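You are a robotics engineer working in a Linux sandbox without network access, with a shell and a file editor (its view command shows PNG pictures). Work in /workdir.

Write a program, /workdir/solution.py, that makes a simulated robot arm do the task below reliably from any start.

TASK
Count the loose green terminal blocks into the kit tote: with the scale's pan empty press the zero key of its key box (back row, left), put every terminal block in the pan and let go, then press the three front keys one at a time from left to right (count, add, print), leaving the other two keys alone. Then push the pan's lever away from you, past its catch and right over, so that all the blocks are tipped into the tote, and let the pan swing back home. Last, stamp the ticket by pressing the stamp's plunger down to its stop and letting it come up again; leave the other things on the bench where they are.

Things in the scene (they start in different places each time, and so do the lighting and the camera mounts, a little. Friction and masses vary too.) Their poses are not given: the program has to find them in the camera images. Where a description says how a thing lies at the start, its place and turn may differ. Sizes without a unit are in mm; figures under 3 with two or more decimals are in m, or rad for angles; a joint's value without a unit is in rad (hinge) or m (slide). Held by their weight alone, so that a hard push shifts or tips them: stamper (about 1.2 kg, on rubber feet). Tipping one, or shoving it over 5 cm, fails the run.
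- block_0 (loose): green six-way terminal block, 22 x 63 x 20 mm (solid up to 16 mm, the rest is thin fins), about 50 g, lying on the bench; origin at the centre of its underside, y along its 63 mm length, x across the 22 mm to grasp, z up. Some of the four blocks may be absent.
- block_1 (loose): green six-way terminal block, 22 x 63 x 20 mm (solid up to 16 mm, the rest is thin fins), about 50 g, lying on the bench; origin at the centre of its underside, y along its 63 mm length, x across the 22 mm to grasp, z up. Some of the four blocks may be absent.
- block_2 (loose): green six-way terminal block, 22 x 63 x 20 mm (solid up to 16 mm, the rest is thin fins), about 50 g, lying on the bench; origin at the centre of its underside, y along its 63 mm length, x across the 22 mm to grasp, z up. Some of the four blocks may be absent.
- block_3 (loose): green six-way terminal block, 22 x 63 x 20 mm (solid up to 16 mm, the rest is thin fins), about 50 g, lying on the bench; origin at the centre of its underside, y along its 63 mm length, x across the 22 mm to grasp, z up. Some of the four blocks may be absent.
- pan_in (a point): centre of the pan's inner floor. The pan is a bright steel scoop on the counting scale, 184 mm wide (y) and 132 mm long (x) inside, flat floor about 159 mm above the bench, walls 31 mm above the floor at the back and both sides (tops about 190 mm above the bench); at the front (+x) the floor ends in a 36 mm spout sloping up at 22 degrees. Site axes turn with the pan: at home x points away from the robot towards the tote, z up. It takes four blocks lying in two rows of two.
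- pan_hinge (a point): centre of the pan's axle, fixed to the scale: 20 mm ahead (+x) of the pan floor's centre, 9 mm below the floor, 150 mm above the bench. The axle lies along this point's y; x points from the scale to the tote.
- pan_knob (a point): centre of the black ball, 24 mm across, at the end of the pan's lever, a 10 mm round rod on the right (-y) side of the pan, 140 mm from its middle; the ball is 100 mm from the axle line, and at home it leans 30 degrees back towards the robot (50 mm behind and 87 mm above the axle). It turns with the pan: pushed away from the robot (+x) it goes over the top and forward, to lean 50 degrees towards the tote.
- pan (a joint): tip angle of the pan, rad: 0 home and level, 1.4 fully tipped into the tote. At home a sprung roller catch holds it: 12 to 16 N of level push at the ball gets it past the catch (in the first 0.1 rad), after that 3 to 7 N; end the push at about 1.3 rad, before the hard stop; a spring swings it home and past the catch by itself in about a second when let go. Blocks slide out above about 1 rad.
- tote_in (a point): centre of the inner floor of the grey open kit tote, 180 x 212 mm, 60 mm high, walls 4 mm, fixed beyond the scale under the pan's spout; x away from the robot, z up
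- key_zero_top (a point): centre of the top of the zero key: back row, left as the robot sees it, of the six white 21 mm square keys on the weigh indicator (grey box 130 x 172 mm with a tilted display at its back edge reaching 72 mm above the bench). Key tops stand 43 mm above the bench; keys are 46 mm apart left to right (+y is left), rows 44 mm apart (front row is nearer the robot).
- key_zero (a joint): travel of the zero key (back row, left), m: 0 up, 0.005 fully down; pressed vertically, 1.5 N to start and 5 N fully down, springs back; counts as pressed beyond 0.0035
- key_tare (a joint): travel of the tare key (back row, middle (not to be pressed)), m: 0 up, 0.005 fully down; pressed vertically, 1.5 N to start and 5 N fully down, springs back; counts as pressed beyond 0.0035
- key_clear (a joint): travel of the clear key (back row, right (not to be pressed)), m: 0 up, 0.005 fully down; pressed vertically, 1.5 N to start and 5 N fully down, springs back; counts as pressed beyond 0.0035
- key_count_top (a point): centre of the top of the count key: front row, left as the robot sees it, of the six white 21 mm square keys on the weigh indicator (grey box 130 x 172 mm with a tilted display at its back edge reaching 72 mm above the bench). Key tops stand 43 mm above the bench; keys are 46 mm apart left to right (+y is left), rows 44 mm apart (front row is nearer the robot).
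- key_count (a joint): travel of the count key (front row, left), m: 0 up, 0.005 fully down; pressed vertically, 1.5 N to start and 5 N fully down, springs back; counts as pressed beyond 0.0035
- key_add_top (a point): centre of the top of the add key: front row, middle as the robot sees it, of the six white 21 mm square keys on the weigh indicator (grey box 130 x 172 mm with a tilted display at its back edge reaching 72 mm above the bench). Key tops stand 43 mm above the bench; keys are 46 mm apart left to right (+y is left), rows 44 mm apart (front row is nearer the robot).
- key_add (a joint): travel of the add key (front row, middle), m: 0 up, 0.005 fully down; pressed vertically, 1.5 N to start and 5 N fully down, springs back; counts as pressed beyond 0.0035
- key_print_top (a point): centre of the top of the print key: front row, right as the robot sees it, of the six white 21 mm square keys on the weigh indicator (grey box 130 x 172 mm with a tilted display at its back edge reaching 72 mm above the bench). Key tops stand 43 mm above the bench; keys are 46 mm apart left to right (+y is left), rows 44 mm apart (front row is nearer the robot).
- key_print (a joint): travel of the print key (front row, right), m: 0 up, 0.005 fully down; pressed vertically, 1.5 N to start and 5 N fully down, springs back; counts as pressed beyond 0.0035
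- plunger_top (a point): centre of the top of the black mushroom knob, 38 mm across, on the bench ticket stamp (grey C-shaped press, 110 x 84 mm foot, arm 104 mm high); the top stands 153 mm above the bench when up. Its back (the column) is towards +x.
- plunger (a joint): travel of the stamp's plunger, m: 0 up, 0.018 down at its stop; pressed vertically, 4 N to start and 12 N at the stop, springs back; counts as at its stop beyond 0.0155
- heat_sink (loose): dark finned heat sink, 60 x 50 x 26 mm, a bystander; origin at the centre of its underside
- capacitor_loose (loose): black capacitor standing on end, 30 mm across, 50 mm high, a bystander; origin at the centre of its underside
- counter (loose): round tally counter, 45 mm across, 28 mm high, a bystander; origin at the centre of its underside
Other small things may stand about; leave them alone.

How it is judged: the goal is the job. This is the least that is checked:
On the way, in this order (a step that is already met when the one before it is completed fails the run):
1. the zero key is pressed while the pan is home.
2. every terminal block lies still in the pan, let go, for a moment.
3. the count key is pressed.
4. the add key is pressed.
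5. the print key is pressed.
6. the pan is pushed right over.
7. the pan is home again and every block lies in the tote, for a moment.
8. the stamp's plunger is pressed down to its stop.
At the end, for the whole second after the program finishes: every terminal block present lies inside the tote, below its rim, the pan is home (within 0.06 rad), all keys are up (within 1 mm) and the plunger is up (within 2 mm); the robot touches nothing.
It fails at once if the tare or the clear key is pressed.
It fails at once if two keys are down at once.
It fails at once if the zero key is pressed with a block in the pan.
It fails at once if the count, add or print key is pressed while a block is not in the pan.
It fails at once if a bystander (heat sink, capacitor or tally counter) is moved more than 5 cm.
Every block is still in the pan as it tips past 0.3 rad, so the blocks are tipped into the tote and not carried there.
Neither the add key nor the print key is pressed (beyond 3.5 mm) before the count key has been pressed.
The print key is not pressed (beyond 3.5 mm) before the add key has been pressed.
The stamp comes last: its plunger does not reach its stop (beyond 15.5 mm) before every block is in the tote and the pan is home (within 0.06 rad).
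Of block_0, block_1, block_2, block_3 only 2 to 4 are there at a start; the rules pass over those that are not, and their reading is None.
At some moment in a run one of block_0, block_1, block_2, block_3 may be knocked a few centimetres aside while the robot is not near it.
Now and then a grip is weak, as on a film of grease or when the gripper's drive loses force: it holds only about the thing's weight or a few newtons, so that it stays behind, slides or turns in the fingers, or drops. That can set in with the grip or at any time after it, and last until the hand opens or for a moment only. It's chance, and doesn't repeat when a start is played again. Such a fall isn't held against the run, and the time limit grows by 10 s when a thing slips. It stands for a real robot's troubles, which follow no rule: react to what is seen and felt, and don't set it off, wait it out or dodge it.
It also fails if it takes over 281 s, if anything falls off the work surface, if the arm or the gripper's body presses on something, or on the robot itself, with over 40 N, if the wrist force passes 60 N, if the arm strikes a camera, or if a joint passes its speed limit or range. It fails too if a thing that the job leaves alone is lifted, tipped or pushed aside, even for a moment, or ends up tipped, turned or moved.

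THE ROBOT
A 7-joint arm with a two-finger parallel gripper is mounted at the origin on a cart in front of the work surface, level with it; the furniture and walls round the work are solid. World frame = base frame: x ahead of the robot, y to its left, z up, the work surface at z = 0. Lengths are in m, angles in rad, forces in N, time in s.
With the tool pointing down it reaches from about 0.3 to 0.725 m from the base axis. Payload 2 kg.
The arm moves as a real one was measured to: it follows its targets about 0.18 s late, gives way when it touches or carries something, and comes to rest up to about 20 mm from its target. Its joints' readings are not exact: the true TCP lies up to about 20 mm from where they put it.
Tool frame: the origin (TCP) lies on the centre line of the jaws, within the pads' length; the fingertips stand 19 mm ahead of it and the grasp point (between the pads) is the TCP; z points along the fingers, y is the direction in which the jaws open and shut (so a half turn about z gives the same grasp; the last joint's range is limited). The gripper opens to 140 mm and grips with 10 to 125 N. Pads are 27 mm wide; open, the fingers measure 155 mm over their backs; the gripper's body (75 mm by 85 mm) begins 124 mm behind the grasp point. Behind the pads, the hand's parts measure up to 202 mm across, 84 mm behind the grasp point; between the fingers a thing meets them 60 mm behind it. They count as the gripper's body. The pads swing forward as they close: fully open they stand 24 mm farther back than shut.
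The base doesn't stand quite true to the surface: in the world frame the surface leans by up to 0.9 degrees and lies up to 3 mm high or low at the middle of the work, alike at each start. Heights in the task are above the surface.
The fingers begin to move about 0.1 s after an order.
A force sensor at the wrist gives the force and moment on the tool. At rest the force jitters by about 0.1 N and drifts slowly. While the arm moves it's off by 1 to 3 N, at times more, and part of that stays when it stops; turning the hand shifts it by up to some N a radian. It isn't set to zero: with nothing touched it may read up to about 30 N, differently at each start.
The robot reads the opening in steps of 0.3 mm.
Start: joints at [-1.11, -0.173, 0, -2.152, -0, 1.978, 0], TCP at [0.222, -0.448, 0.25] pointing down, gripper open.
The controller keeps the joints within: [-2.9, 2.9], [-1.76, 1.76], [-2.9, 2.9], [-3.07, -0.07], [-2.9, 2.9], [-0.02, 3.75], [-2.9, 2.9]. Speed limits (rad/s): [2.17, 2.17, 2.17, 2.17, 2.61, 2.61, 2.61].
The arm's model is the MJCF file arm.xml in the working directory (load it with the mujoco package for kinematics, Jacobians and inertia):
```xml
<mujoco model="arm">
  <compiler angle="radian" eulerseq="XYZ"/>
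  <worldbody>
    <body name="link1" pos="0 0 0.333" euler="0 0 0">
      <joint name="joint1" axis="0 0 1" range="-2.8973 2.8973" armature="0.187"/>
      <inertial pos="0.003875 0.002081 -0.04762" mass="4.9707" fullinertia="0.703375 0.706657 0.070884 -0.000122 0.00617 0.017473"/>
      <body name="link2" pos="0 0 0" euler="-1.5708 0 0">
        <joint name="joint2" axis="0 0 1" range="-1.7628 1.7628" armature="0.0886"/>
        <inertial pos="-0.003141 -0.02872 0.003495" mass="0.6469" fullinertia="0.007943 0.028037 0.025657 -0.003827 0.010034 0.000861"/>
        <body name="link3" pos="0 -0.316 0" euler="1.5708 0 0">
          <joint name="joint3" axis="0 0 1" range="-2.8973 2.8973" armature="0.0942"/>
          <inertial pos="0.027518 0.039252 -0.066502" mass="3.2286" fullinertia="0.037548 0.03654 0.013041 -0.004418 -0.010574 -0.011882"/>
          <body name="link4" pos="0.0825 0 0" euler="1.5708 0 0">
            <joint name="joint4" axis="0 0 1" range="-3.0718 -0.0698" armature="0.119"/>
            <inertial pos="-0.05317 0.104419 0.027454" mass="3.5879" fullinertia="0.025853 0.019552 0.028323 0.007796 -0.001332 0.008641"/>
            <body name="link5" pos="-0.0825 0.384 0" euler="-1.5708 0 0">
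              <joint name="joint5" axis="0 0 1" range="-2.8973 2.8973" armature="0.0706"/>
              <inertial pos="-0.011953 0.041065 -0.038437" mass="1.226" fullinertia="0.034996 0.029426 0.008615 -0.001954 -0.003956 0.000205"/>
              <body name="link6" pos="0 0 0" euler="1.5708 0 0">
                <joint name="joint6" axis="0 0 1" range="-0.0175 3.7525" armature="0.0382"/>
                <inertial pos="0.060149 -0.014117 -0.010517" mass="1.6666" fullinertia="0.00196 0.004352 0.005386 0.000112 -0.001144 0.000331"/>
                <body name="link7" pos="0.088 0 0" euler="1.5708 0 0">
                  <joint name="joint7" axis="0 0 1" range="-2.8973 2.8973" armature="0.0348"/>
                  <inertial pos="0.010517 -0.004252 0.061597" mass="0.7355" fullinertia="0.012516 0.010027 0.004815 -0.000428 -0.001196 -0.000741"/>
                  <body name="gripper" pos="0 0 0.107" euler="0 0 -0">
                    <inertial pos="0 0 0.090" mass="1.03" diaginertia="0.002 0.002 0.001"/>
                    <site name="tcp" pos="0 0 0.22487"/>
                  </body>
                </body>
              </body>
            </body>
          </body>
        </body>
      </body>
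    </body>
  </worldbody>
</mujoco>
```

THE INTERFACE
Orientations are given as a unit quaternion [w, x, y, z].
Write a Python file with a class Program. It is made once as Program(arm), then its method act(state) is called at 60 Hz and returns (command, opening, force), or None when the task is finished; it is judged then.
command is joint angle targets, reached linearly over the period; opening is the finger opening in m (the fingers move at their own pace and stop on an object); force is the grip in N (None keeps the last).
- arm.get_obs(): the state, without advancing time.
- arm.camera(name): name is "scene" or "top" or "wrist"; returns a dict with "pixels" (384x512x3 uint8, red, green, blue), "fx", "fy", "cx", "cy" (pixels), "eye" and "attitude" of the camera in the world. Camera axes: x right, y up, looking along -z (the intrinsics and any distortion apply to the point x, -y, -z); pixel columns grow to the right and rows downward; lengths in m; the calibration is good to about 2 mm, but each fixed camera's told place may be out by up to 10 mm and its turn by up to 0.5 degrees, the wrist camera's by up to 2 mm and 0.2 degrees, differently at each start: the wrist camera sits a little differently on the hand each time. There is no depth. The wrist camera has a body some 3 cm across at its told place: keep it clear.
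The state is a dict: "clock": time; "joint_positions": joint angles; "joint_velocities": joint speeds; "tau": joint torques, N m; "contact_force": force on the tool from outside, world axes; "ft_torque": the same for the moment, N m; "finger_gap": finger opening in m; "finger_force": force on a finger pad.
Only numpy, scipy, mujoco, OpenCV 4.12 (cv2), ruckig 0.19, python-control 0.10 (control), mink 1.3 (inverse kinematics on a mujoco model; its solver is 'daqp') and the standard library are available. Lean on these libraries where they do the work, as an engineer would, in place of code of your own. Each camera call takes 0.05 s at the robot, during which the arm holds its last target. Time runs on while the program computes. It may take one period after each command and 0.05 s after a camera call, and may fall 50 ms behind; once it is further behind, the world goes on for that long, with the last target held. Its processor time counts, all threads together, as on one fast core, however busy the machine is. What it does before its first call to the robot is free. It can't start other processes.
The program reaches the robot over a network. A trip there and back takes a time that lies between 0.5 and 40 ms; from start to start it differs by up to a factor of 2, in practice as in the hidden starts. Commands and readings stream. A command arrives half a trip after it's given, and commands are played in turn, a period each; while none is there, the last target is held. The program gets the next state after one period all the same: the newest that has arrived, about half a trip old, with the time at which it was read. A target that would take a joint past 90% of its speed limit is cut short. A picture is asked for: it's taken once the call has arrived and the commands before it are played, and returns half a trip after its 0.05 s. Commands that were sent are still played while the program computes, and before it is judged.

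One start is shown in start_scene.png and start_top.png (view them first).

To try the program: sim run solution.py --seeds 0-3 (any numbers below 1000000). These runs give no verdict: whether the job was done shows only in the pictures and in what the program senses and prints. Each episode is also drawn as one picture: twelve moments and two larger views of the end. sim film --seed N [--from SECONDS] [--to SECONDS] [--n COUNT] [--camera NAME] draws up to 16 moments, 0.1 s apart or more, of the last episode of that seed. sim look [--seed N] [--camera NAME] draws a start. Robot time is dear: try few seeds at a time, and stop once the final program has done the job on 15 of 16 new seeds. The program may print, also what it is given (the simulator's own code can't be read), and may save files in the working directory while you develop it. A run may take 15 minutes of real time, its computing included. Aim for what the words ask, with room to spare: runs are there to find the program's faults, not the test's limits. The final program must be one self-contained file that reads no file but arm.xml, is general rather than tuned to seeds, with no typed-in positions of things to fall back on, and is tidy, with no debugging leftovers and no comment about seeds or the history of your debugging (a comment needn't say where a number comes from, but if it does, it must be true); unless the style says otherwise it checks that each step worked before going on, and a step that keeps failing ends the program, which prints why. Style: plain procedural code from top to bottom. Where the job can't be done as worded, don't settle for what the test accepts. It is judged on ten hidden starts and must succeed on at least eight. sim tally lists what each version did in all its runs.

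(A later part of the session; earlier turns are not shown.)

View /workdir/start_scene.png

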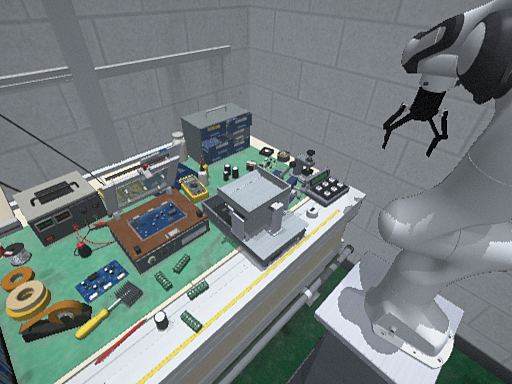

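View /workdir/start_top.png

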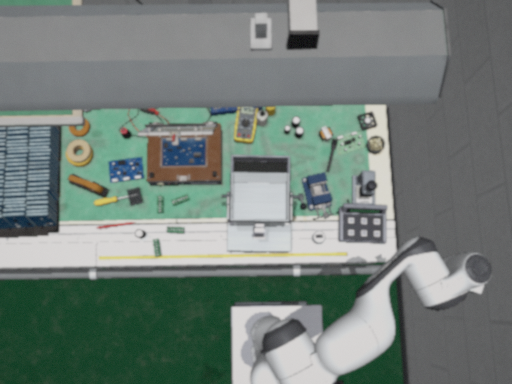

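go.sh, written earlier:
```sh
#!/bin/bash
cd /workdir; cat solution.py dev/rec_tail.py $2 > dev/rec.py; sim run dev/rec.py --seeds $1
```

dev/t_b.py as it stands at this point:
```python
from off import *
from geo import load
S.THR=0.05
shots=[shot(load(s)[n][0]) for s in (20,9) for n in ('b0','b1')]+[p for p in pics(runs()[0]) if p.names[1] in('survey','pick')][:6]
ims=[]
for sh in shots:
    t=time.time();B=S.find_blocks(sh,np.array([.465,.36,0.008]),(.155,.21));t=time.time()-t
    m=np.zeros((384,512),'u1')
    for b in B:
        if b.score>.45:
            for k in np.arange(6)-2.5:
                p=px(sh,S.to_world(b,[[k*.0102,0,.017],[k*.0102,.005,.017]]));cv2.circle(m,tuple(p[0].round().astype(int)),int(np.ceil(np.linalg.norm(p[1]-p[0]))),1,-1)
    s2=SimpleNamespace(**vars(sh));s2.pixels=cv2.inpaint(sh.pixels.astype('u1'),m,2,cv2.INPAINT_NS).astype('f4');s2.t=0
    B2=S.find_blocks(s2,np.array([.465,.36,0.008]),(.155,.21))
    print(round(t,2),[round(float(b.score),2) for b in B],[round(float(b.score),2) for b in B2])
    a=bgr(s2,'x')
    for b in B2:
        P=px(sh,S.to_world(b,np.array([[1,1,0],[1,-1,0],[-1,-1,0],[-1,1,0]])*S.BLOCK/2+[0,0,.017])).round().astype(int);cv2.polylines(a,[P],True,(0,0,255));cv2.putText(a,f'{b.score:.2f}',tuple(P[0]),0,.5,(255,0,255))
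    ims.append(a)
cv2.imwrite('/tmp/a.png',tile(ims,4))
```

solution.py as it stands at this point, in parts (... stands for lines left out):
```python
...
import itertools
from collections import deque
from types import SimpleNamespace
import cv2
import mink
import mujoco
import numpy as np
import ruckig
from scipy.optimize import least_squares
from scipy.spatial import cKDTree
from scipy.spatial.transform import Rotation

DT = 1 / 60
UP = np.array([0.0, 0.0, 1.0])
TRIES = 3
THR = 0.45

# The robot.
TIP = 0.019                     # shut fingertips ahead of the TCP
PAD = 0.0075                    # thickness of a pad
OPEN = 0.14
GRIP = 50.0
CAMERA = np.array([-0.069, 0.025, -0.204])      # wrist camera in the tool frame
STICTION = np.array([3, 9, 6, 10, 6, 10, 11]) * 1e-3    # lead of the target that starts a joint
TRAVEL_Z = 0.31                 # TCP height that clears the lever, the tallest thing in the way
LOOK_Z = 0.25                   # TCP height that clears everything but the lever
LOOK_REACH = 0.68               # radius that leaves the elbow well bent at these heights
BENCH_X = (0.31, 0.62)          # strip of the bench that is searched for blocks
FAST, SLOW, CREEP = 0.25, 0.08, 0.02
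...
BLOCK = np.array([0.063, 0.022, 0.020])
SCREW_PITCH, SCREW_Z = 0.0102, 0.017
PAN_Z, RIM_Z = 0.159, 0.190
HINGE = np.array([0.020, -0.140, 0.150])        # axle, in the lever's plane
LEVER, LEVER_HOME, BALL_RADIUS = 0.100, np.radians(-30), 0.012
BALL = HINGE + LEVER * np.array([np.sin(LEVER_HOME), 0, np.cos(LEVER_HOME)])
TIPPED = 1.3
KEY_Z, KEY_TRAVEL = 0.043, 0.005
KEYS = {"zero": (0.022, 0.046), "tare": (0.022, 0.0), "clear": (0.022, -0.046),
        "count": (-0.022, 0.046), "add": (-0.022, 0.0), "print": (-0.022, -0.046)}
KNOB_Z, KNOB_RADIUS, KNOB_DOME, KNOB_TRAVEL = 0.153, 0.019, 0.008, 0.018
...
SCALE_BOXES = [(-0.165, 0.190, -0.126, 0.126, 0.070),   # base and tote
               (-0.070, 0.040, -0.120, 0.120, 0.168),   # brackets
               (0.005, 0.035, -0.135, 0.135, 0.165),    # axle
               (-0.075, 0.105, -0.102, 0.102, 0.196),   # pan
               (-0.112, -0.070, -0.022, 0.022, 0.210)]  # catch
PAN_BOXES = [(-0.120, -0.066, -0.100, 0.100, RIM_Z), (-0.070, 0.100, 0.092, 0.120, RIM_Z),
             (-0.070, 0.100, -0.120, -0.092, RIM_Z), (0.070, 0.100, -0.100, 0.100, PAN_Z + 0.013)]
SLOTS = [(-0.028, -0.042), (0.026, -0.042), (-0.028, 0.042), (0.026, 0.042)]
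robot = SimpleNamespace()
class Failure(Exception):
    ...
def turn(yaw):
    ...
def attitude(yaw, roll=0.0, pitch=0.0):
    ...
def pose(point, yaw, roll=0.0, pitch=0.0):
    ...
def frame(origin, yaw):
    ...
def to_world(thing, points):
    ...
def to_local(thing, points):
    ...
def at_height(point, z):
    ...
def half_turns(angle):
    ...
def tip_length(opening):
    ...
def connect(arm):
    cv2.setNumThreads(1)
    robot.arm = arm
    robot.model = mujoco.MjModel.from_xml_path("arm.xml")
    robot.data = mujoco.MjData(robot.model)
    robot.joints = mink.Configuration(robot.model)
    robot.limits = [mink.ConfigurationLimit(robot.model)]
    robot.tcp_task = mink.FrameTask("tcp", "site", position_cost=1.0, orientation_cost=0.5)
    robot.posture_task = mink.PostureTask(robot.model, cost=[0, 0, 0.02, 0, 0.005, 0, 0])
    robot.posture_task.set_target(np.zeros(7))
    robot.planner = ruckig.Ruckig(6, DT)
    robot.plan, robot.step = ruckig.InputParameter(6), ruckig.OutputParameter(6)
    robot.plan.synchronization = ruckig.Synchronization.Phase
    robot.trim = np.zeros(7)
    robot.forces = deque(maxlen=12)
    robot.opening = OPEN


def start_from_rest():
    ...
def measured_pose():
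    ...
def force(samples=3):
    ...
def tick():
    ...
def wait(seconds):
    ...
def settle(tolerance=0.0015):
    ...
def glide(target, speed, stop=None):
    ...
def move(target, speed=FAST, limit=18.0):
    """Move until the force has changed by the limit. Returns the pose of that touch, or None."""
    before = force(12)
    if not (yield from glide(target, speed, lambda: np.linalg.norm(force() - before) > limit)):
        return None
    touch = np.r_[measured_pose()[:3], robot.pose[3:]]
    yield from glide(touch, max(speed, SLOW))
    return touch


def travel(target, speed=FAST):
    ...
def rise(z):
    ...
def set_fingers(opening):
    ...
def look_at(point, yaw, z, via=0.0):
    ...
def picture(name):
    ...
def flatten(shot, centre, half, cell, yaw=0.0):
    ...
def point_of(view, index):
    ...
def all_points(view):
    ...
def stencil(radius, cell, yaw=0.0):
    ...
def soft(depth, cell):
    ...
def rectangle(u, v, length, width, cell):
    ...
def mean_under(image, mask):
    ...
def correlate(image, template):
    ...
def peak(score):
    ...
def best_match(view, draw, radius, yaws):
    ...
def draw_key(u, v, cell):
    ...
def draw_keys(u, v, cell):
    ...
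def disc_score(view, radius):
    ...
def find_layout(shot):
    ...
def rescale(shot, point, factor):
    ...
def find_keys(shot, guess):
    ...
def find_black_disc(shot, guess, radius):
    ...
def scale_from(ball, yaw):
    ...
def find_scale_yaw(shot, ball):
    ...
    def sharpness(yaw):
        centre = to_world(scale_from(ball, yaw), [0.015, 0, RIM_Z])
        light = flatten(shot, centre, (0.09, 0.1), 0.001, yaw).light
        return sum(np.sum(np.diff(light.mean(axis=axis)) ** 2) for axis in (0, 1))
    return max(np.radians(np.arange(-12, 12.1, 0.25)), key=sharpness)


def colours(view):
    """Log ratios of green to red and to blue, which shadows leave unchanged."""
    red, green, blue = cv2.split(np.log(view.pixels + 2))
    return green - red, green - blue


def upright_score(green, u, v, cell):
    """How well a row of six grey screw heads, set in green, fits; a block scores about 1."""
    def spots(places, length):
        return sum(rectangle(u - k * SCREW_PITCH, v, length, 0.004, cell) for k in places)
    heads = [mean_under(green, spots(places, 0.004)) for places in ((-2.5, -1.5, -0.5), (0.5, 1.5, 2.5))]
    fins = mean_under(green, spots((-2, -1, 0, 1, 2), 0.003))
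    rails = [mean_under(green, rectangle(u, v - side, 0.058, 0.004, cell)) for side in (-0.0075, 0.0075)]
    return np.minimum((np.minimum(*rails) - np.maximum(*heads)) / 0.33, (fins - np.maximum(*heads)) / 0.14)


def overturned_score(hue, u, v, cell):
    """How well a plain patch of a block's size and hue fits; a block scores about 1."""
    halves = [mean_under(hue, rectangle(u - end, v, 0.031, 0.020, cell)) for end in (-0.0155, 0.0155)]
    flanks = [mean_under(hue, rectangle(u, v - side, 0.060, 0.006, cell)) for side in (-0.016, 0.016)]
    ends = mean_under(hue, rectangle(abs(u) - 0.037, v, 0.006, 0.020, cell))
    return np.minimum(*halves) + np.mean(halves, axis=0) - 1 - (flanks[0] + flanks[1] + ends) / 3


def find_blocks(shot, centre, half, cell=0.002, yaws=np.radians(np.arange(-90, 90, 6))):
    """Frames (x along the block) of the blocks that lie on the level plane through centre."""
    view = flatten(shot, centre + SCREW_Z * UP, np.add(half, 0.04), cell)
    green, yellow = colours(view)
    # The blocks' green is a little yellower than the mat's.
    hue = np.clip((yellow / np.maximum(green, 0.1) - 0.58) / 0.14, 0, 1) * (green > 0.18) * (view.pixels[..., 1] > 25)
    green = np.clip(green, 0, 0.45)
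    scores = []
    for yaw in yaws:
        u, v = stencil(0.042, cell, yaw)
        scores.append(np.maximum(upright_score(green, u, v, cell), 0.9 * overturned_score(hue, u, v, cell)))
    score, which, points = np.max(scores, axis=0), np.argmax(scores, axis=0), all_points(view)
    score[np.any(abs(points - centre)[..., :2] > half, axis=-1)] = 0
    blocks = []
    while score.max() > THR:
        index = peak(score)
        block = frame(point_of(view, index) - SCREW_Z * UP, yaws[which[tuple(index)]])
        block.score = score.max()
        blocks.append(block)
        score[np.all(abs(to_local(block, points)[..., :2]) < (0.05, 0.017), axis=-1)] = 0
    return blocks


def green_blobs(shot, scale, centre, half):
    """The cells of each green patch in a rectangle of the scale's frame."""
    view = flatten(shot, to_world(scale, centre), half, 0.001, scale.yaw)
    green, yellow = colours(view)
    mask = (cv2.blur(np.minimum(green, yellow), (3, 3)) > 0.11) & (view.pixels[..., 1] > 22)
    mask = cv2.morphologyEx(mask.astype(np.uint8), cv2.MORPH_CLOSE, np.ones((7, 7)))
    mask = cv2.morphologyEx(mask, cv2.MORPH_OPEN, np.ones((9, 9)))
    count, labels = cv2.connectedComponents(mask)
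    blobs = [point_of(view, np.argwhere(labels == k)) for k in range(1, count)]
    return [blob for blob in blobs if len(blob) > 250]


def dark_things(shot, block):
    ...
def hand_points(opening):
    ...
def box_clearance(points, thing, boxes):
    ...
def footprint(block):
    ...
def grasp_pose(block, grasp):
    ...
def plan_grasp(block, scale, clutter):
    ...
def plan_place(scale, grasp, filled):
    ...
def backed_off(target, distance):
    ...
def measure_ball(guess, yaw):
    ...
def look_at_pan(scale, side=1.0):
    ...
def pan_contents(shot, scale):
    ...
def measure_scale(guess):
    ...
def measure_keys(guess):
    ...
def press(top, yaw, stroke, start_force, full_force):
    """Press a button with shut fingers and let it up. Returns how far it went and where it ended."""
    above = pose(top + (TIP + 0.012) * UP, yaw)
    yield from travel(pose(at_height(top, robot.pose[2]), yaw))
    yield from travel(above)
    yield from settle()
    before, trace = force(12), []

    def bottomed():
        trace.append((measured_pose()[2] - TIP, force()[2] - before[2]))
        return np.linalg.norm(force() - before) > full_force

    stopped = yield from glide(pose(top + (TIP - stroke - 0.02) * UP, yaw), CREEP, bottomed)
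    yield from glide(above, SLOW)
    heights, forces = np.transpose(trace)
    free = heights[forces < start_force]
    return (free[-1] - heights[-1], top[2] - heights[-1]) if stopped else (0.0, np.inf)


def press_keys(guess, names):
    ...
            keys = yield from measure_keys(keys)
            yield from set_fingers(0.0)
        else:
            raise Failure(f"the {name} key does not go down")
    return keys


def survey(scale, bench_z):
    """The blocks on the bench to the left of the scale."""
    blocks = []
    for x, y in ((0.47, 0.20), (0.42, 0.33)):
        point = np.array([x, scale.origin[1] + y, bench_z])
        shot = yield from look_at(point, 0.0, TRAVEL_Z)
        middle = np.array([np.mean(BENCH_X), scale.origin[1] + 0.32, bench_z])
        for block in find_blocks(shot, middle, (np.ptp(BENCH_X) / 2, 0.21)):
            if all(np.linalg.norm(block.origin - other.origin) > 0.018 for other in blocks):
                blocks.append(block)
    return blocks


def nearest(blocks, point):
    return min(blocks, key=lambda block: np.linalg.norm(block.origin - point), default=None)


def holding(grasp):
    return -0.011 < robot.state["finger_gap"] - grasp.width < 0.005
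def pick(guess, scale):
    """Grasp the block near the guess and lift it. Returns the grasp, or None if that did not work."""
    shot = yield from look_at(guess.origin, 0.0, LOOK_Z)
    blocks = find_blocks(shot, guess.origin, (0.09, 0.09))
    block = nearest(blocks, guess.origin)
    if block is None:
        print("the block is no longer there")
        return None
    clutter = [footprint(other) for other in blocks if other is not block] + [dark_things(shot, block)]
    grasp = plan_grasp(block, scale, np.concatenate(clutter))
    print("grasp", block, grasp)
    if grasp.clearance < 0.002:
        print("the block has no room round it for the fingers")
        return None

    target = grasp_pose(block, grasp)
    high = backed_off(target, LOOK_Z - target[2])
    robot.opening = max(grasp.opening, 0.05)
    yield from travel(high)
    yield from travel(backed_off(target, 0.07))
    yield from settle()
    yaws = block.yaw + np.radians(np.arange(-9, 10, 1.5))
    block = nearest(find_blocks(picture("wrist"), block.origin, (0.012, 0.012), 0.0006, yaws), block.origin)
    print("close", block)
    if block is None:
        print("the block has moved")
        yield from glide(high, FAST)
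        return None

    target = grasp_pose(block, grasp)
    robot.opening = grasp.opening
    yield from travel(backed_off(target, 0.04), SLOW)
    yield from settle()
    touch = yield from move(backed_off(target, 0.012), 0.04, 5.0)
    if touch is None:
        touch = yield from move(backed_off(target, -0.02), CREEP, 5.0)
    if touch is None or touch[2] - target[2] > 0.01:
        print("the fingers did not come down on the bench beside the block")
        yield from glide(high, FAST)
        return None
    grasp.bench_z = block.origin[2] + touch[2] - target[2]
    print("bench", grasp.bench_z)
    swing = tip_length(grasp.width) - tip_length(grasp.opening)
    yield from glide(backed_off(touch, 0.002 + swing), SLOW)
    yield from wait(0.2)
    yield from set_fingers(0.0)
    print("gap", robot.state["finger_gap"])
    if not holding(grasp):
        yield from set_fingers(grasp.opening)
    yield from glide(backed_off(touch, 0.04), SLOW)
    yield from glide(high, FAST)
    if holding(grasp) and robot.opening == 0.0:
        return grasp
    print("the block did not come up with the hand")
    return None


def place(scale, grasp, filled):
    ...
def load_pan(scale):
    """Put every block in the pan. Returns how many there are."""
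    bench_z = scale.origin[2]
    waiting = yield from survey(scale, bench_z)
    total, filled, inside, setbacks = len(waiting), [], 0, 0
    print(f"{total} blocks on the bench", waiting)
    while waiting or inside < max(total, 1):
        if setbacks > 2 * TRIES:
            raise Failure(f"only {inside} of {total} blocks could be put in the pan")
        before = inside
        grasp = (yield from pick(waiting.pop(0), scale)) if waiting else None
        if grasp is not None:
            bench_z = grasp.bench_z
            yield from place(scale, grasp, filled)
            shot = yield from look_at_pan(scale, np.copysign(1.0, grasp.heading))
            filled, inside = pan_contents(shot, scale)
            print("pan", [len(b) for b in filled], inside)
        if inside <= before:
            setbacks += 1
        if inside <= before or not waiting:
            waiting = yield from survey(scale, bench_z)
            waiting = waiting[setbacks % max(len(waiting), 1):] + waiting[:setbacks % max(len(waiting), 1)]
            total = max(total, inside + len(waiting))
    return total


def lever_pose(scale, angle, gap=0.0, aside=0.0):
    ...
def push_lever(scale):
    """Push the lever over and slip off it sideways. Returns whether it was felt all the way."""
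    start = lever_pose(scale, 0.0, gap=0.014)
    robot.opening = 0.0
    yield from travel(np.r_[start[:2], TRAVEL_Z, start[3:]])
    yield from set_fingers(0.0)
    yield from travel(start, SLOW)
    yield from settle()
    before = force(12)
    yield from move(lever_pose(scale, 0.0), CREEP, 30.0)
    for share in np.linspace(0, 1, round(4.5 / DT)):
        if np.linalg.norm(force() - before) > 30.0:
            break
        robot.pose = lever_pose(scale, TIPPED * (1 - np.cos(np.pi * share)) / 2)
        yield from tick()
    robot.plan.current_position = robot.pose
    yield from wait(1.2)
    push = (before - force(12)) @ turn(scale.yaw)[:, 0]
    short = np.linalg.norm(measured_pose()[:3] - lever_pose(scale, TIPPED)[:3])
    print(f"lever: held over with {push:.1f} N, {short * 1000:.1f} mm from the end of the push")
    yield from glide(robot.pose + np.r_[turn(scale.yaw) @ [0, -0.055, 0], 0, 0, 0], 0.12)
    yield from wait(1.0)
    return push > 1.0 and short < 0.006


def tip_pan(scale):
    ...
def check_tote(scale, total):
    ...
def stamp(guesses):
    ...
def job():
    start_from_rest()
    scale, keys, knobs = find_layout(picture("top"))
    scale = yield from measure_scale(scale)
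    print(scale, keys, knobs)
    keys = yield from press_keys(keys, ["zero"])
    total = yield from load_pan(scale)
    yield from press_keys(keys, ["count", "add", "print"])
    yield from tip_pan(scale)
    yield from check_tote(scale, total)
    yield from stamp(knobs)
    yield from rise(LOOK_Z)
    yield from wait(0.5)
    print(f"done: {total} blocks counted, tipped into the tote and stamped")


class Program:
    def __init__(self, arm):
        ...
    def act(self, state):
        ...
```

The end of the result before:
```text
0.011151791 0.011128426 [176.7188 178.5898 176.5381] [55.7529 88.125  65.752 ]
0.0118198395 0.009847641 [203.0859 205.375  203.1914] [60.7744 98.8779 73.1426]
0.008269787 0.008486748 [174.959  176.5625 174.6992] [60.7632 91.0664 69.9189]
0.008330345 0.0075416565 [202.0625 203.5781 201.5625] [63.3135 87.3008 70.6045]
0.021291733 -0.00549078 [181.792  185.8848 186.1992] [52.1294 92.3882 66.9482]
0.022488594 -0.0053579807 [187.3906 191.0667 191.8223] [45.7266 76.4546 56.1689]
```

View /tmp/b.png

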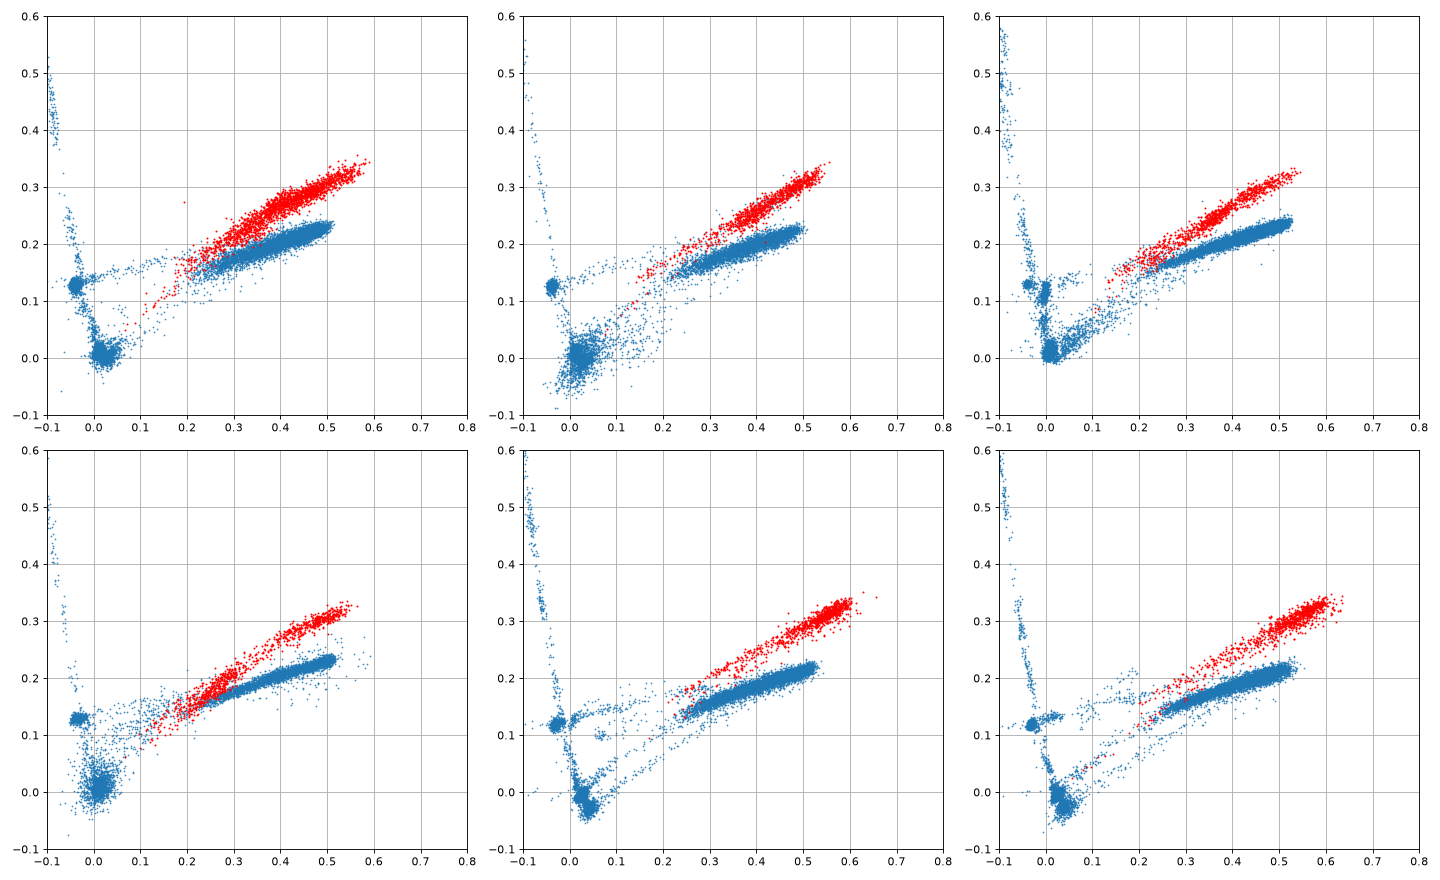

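```bash
cd /workdir && python - <<'E'
s=open('/workdir/solution.py').read()
a=s.index('def colours'); b=s.index('def upright_score')
s=s[:a]+'''def colours(shot, view):
    """Log ratios of green to red and to blue, which shadows leave unchanged; zero for white."""
    sample = shot.pixels[::4, ::4].reshape(-1, 3)
    white = np.median(sample[sample.min(axis=1) >= np.percentile(sample.min(axis=1), 92)], axis=0)
    red, green, blue = cv2.split(np.log((view.pixels + 2) / white))
    return green - red, green - blue


'''+s[b:]
a=s.index('def overturned_score'); b=s.index('def green_blobs')
s=s[:a]+'''def patch_score(mask, u, v, cell):
    """How well a plain patch of a block's size fits the mask; a block scores up to 1."""
    halves = [mean_under(mask, rectangle(u - end, v, 0.031, 0.020, cell)) for end in (-0.0155, 0.0155)]
    flanks = [mean_under(mask, rectangle(u, v - side, 0.060, 0.006, cell)) for side in (-0.016, 0.016)]
    ends = mean_under(mask, rectangle(abs(u) - 0.037, v, 0.006, 0.020, cell))
    return (np.minimum(*halves) + np.mean(halves, axis=0)) / 2 - (flanks[0] + flanks[1] + ends) / 2.5


def find_blocks(shot, centre, half, overturned=False, cell=0.002, yaws=np.radians(np.arange(-90, 90, 6))):
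    """Frames (x along the block) of the blocks on the level plane through centre, surest first.

    Upright blocks are known by their screws. Overturned ones have only their colour, which is a
    weaker sign on the green mat, so they are looked for only when asked.
    """
    view = flatten(shot, centre + SCREW_Z * UP, np.add(half, 0.04), cell)
    green, yellow = colours(shot, view)
    any_green = np.clip(np.minimum(green, 2 * yellow) / 0.1 - 1, 0, 1) * (view.pixels[..., 1] > 25)
    block_green = any_green * np.clip((yellow - 0.29 * green - 0.085) / 0.035, 0, 1)
    scores = []
    for yaw in yaws:
        u, v = stencil(0.042, cell, yaw)
        patches = [0.8 * patch_score(mask, u, v, cell) for mask in (any_green, block_green) if overturned]
        scores.append(np.max([upright_score(np.clip(green, 0, 0.45), u, v, cell)] + patches, axis=0))
    score, which, points = np.max(scores, axis=0), np.argmax(scores, axis=0), all_points(view)
    score[np.any(abs(points - centre)[..., :2] > half, axis=-1)] = 0
    blocks = []
    while score.max() > (0.35 if overturned else 0.5):
        index = peak(score)
        block = frame(point_of(view, index) - SCREW_Z * UP, yaws[which[tuple(index)]])
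        block.score, block.overturned = score.max(), overturned
        blocks.append(block)
        score[np.all(abs(to_local(block, points)[..., :2]) < (0.05, 0.017), axis=-1)] = 0
    return blocks


'''+s[b:]
s=s.replace('THR = 0.45\n','').replace('= colours(view)','= colours(shot, view)')
a=s.index('def survey'); b=s.index('def nearest')
s=s[:a]+'''def survey(scale, bench_z, expected=0):
    """The blocks on the bench to the left of the scale; searches harder if fewer than expected."""
    middle = np.array([np.mean(BENCH_X), scale.origin[1] + 0.32, bench_z])
    shots, blocks = [], []
    for x, y in ((0.47, 0.20), (0.42, 0.33)):
        shots.append((yield from look_at(np.array([x, scale.origin[1] + y, bench_z]), 0.0, TRAVEL_Z)))
    for overturned in (False, True):
        if overturned and len(blocks) >= expected:
            break
        found = [b for shot in shots for b in find_blocks(shot, middle, (np.ptp(BENCH_X) / 2, 0.21), overturned)]
        for block in sorted(found, key=lambda b: -b.score):
            new = all(np.any(abs(to_local(other, block.origin)[:2]) > (0.04, 0.017)) for other in blocks)
            if new and not (overturned and len(blocks) >= expected):
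                blocks.append(block)
    return blocks


'''+s[b:]
s=s.replace("find_blocks(shot, guess.origin, (0.09, 0.09))","find_blocks(shot, guess.origin, (0.09, 0.09), guess.overturned)")
s=s.replace('''    block = nearest(find_blocks(picture("wrist"), block.origin, (0.012, 0.012), 0.0006, yaws), block.origin)
''','''    blocks = find_blocks(picture("wrist"), block.origin, (0.016, 0.016), block.overturned, 0.0008, yaws)
    block = nearest(blocks, block.origin)
''')
s=s.replace("waiting = yield from survey(scale, bench_z)\n            waiting =","waiting = yield from survey(scale, bench_z, total - inside)\n            waiting =")
s=s.replace('''    before = force(12)
    if not (yield from glide(''','''    before, trim = force(12), robot.trim
    if not (yield from glide(''')
s=s.replace('''    touch = np.r_[measured_pose()[:3], robot.pose[3:]]
''','''    touch = np.r_[measured_pose()[:3], robot.pose[3:]]
    robot.trim = trim
''')
s=s.replace("before, trace = force(12), []","before, trim, trace = force(12), robot.trim, []")
s=s.replace("""    yield from glide(above, SLOW)
""","""    robot.trim = trim
    yield from glide(above, SLOW)
""")
s=s.replace("0.002 + swing","0.003 + swing")
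s=s.replace("    robot.arm = arm\n","    robot.arm = arm\n")
s=s.replace('''print("grasp", block, grasp)''','''print("grasp", block.origin, block.score, np.array(list(vars(grasp).values())))''').replace('''print("close", block)''','''print("close", block and (block.origin, block.score))''').replace('''on the bench", waiting)''','''on the bench", [round(float(b.score), 2) for b in waiting])''').replace("print(scale, keys, knobs)","print(scale.origin, scale.yaw, keys.origin, keys.yaw)")
open('/workdir/solution.py','w').write(s)
E
sed -i 's/S.THR=0.05//; s/(.155,.21))$/(.155,.21),True)/' dev/t_b.py; python dev/t_b.py
```

View /tmp/a.png

```bash
cd /workdir && time dev/go.sh 20
```

```text
0.76 [1.21, 1.08, 0.9, 0.9] [0.78, 0.78, 0.75, 0.72, 0.47, 0.46, 0.39]
0.64 [1.14, 0.95, 0.91] [0.78, 0.78, 0.75, 0.57, 0.48, 0.47, 0.46, 0.43, 0.42, 0.42, 0.39, 0.37, 0.36]
0.67 [1.14, 0.76] [0.73, 0.72, 0.48, 0.45]
0.5 [0.75, 0.65] [0.74, 0.57, 0.51, 0.46, 0.42, 0.41, 0.4, 0.39, 0.38, 0.38]
0.79 [1.14, 1.11] [0.79, 0.76, 0.38, 0.37, 0.36]
0.74 [1.17, 1.14] [0.76, 0.76, 0.43, 0.38]
0.49 [1.15, 1.13] [0.79, 0.77]
0.68 [1.11] [0.78, 0.41, 0.4, 0.38]
0.66 [] [0.35]
0.77 [] [0.39, 0.36, 0.36]
```

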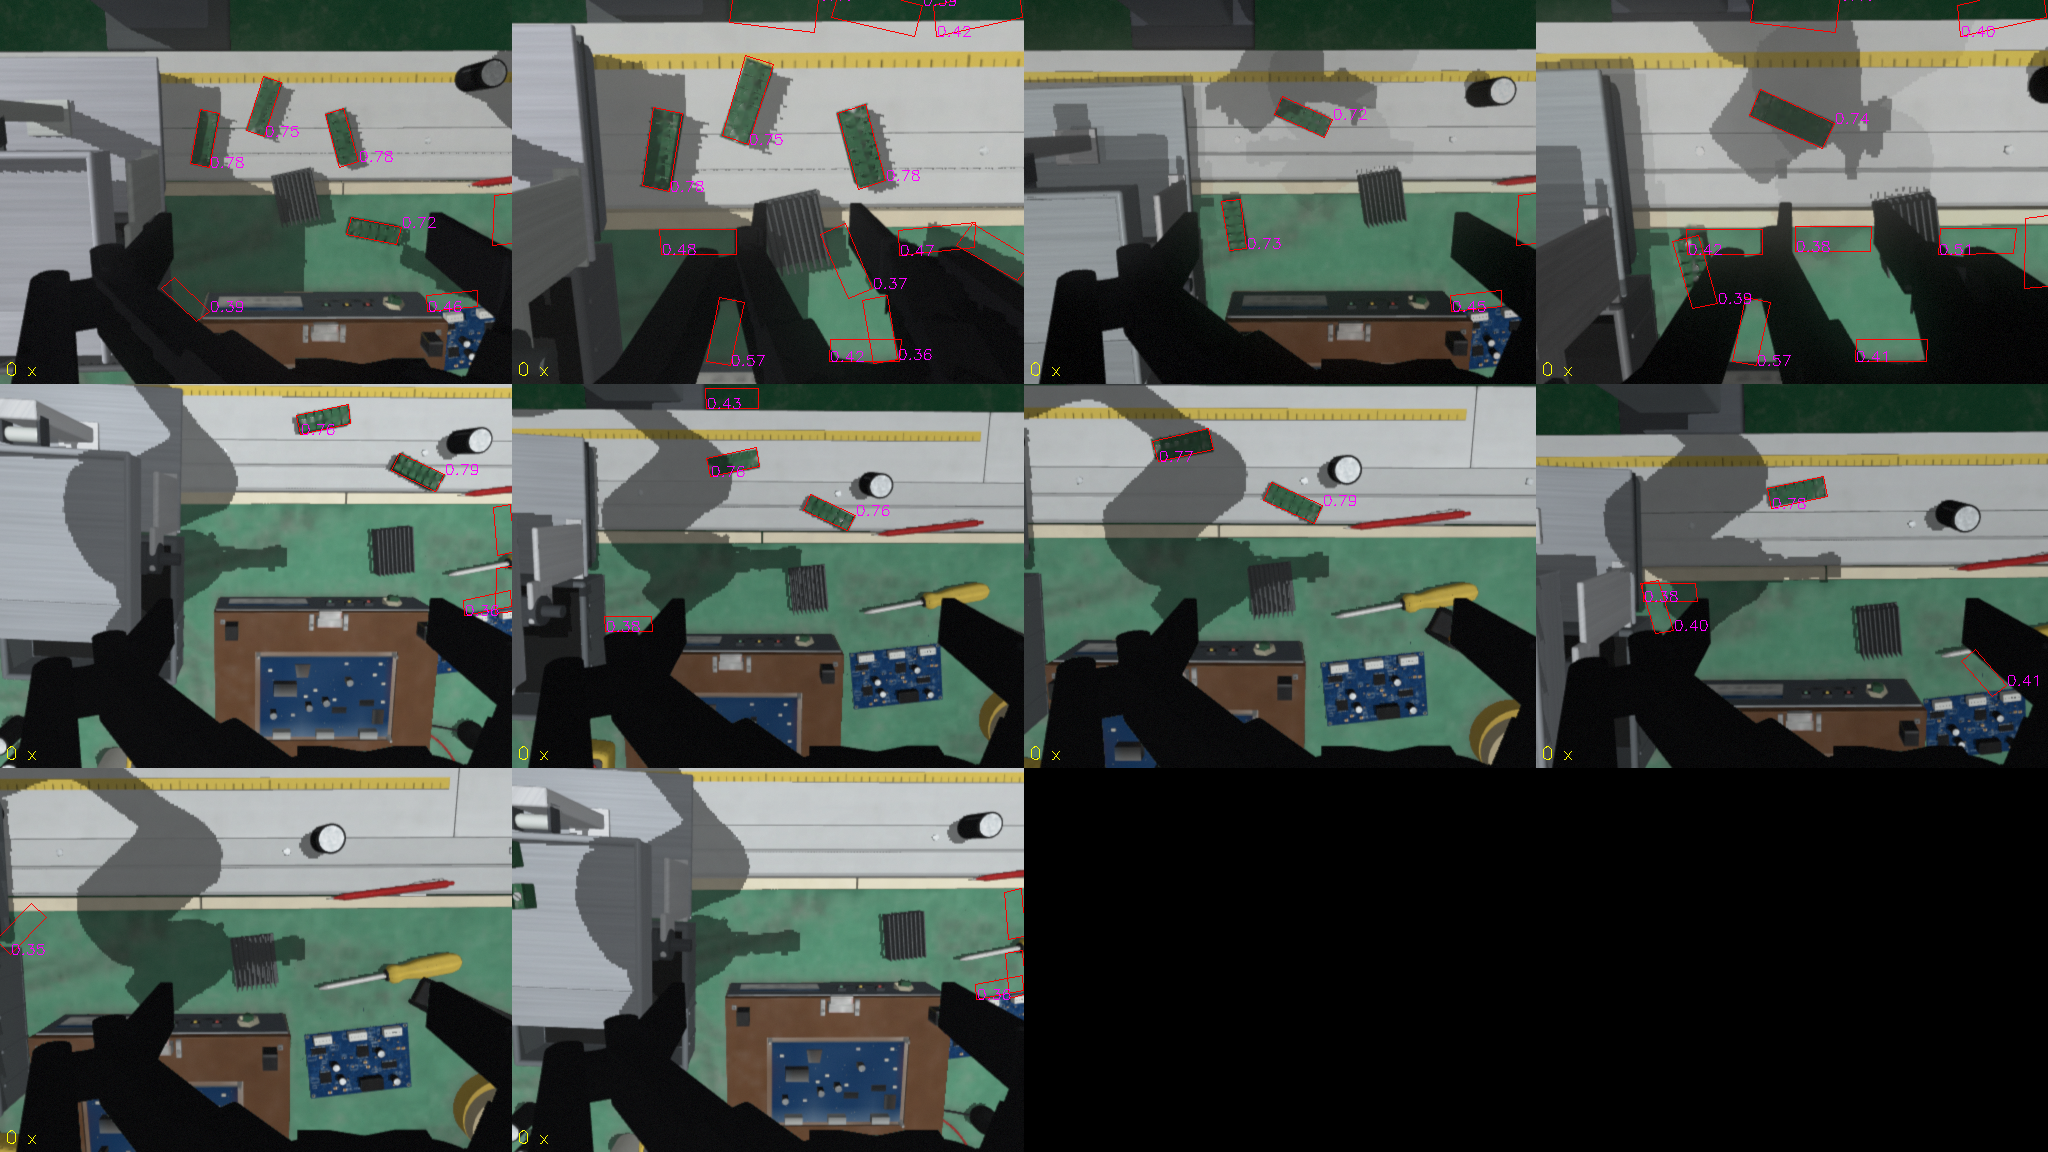

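```text
seed 20: ran (167.87 s, 2.34 s of it while the program computed)
  peaks (forces smoothed over 0.04 s; joint_speed as a share of its limit): {'wrist_N': 22.05, 'joint_speed': 0.74}
  printed:
    data/run_1799224754769_560
    [   5.5] [0.4771 0.0318 0.0055] 0.0 [ 0.584 -0.338  0.043] 0.0
    [  14.9] zero key: went 5.0 mm, ended 6.4 mm below its top
    [  21.1] 4 blocks on the bench [1.2, 1.05, 0.85, 0.84]
    [  23.2] grasp [0.529  0.3898 0.0055] 1.1464398 [0.     1.3614 0.022  0.044  0.     0.     0.     0.     0.009  0.009 ]
    [  27.2] close (array([0.525 , 0.3946, 0.0055]), np.float32(1.230185))
    [  30.5] bench 0.011349717751063679
    [  31.5] gap 0.0189
    [  39.1] placed 0.0030055315449127318 0.0217
    [  42.6] pan [1435] 1
    [  44.8] grasp [0.413  0.3478 0.0055] 0.8725362 [0.     0.3142 0.022  0.044  0.     0.     0.     0.     0.009  0.009 ]
    [  48.0] close (array([0.4098, 0.3534, 0.0055]), np.float32(1.1004888))
    [  51.7] bench 0.00798463110366028
    [  52.7] gap 0.01925
    [  60.5] placed 0.006119405983144671 0.01925
    [  64.0] pan [1433, 1365] 2
    [  66.2] grasp [0.415  0.1858 0.0055] 0.8733489 [1.     1.3614 0.063  0.085  0.     0.008  0.     0.28   0.009  0.0054]
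    [  70.0] close (array([0.4118, 0.1914, 0.0055]), np.float32(1.0667233))
    [  73.8] bench 0.007927291551136424
    [  74.8] gap 0.0588
    [  82.3] placed 0.004641291673380427 0.0588
    [  86.6] pan [1472, 1436, 1375] 3
    [  88.8] grasp [0.379  0.2578 0.0055] 0.8548329 [ 0.     -0.3142  0.022   0.044   0.      0.      0.      0.      0.009   0.009 ]
    [  92.0] close (array([0.3758, 0.261 , 0.0055]), np.float32(1.0424738))
    [  95.9] bench 0.007043731450051813
    [  96.8] gap 0.01925
    [ 104.4] placed 0.005181453129607383 0.01925
    [ 107.7] pan [1435, 1444, 1336, 1434] 4
    [ 123.0] count key: went 4.6 mm, ended 7.4 mm below its top
    [ 126.1] add key: went 3.9 mm, ended 7.2 mm below its top
    [ 129.3] print key: went 4.3 mm, ended 6.9 mm below its top
    [ 142.7] lever: held over with 2.6 N, 1.1 mm from the end of the push
    [ 147.1] home [ 0.0001  0.0001 -0.0003]
    [ 151.5] tote [2050, 1691, 1081]
    [ 165.2] stamp: went 17.1 mm, ended 8.7 mm below its top
    [ 166.6] done: 4 blocks counted, tipped into the tote and stamped
seed 20 drawn, picture: /workdir/pics/film_7_20.png
1 run

real	6m51.703s
user	0m0.057s
sys	0m0.000s
```

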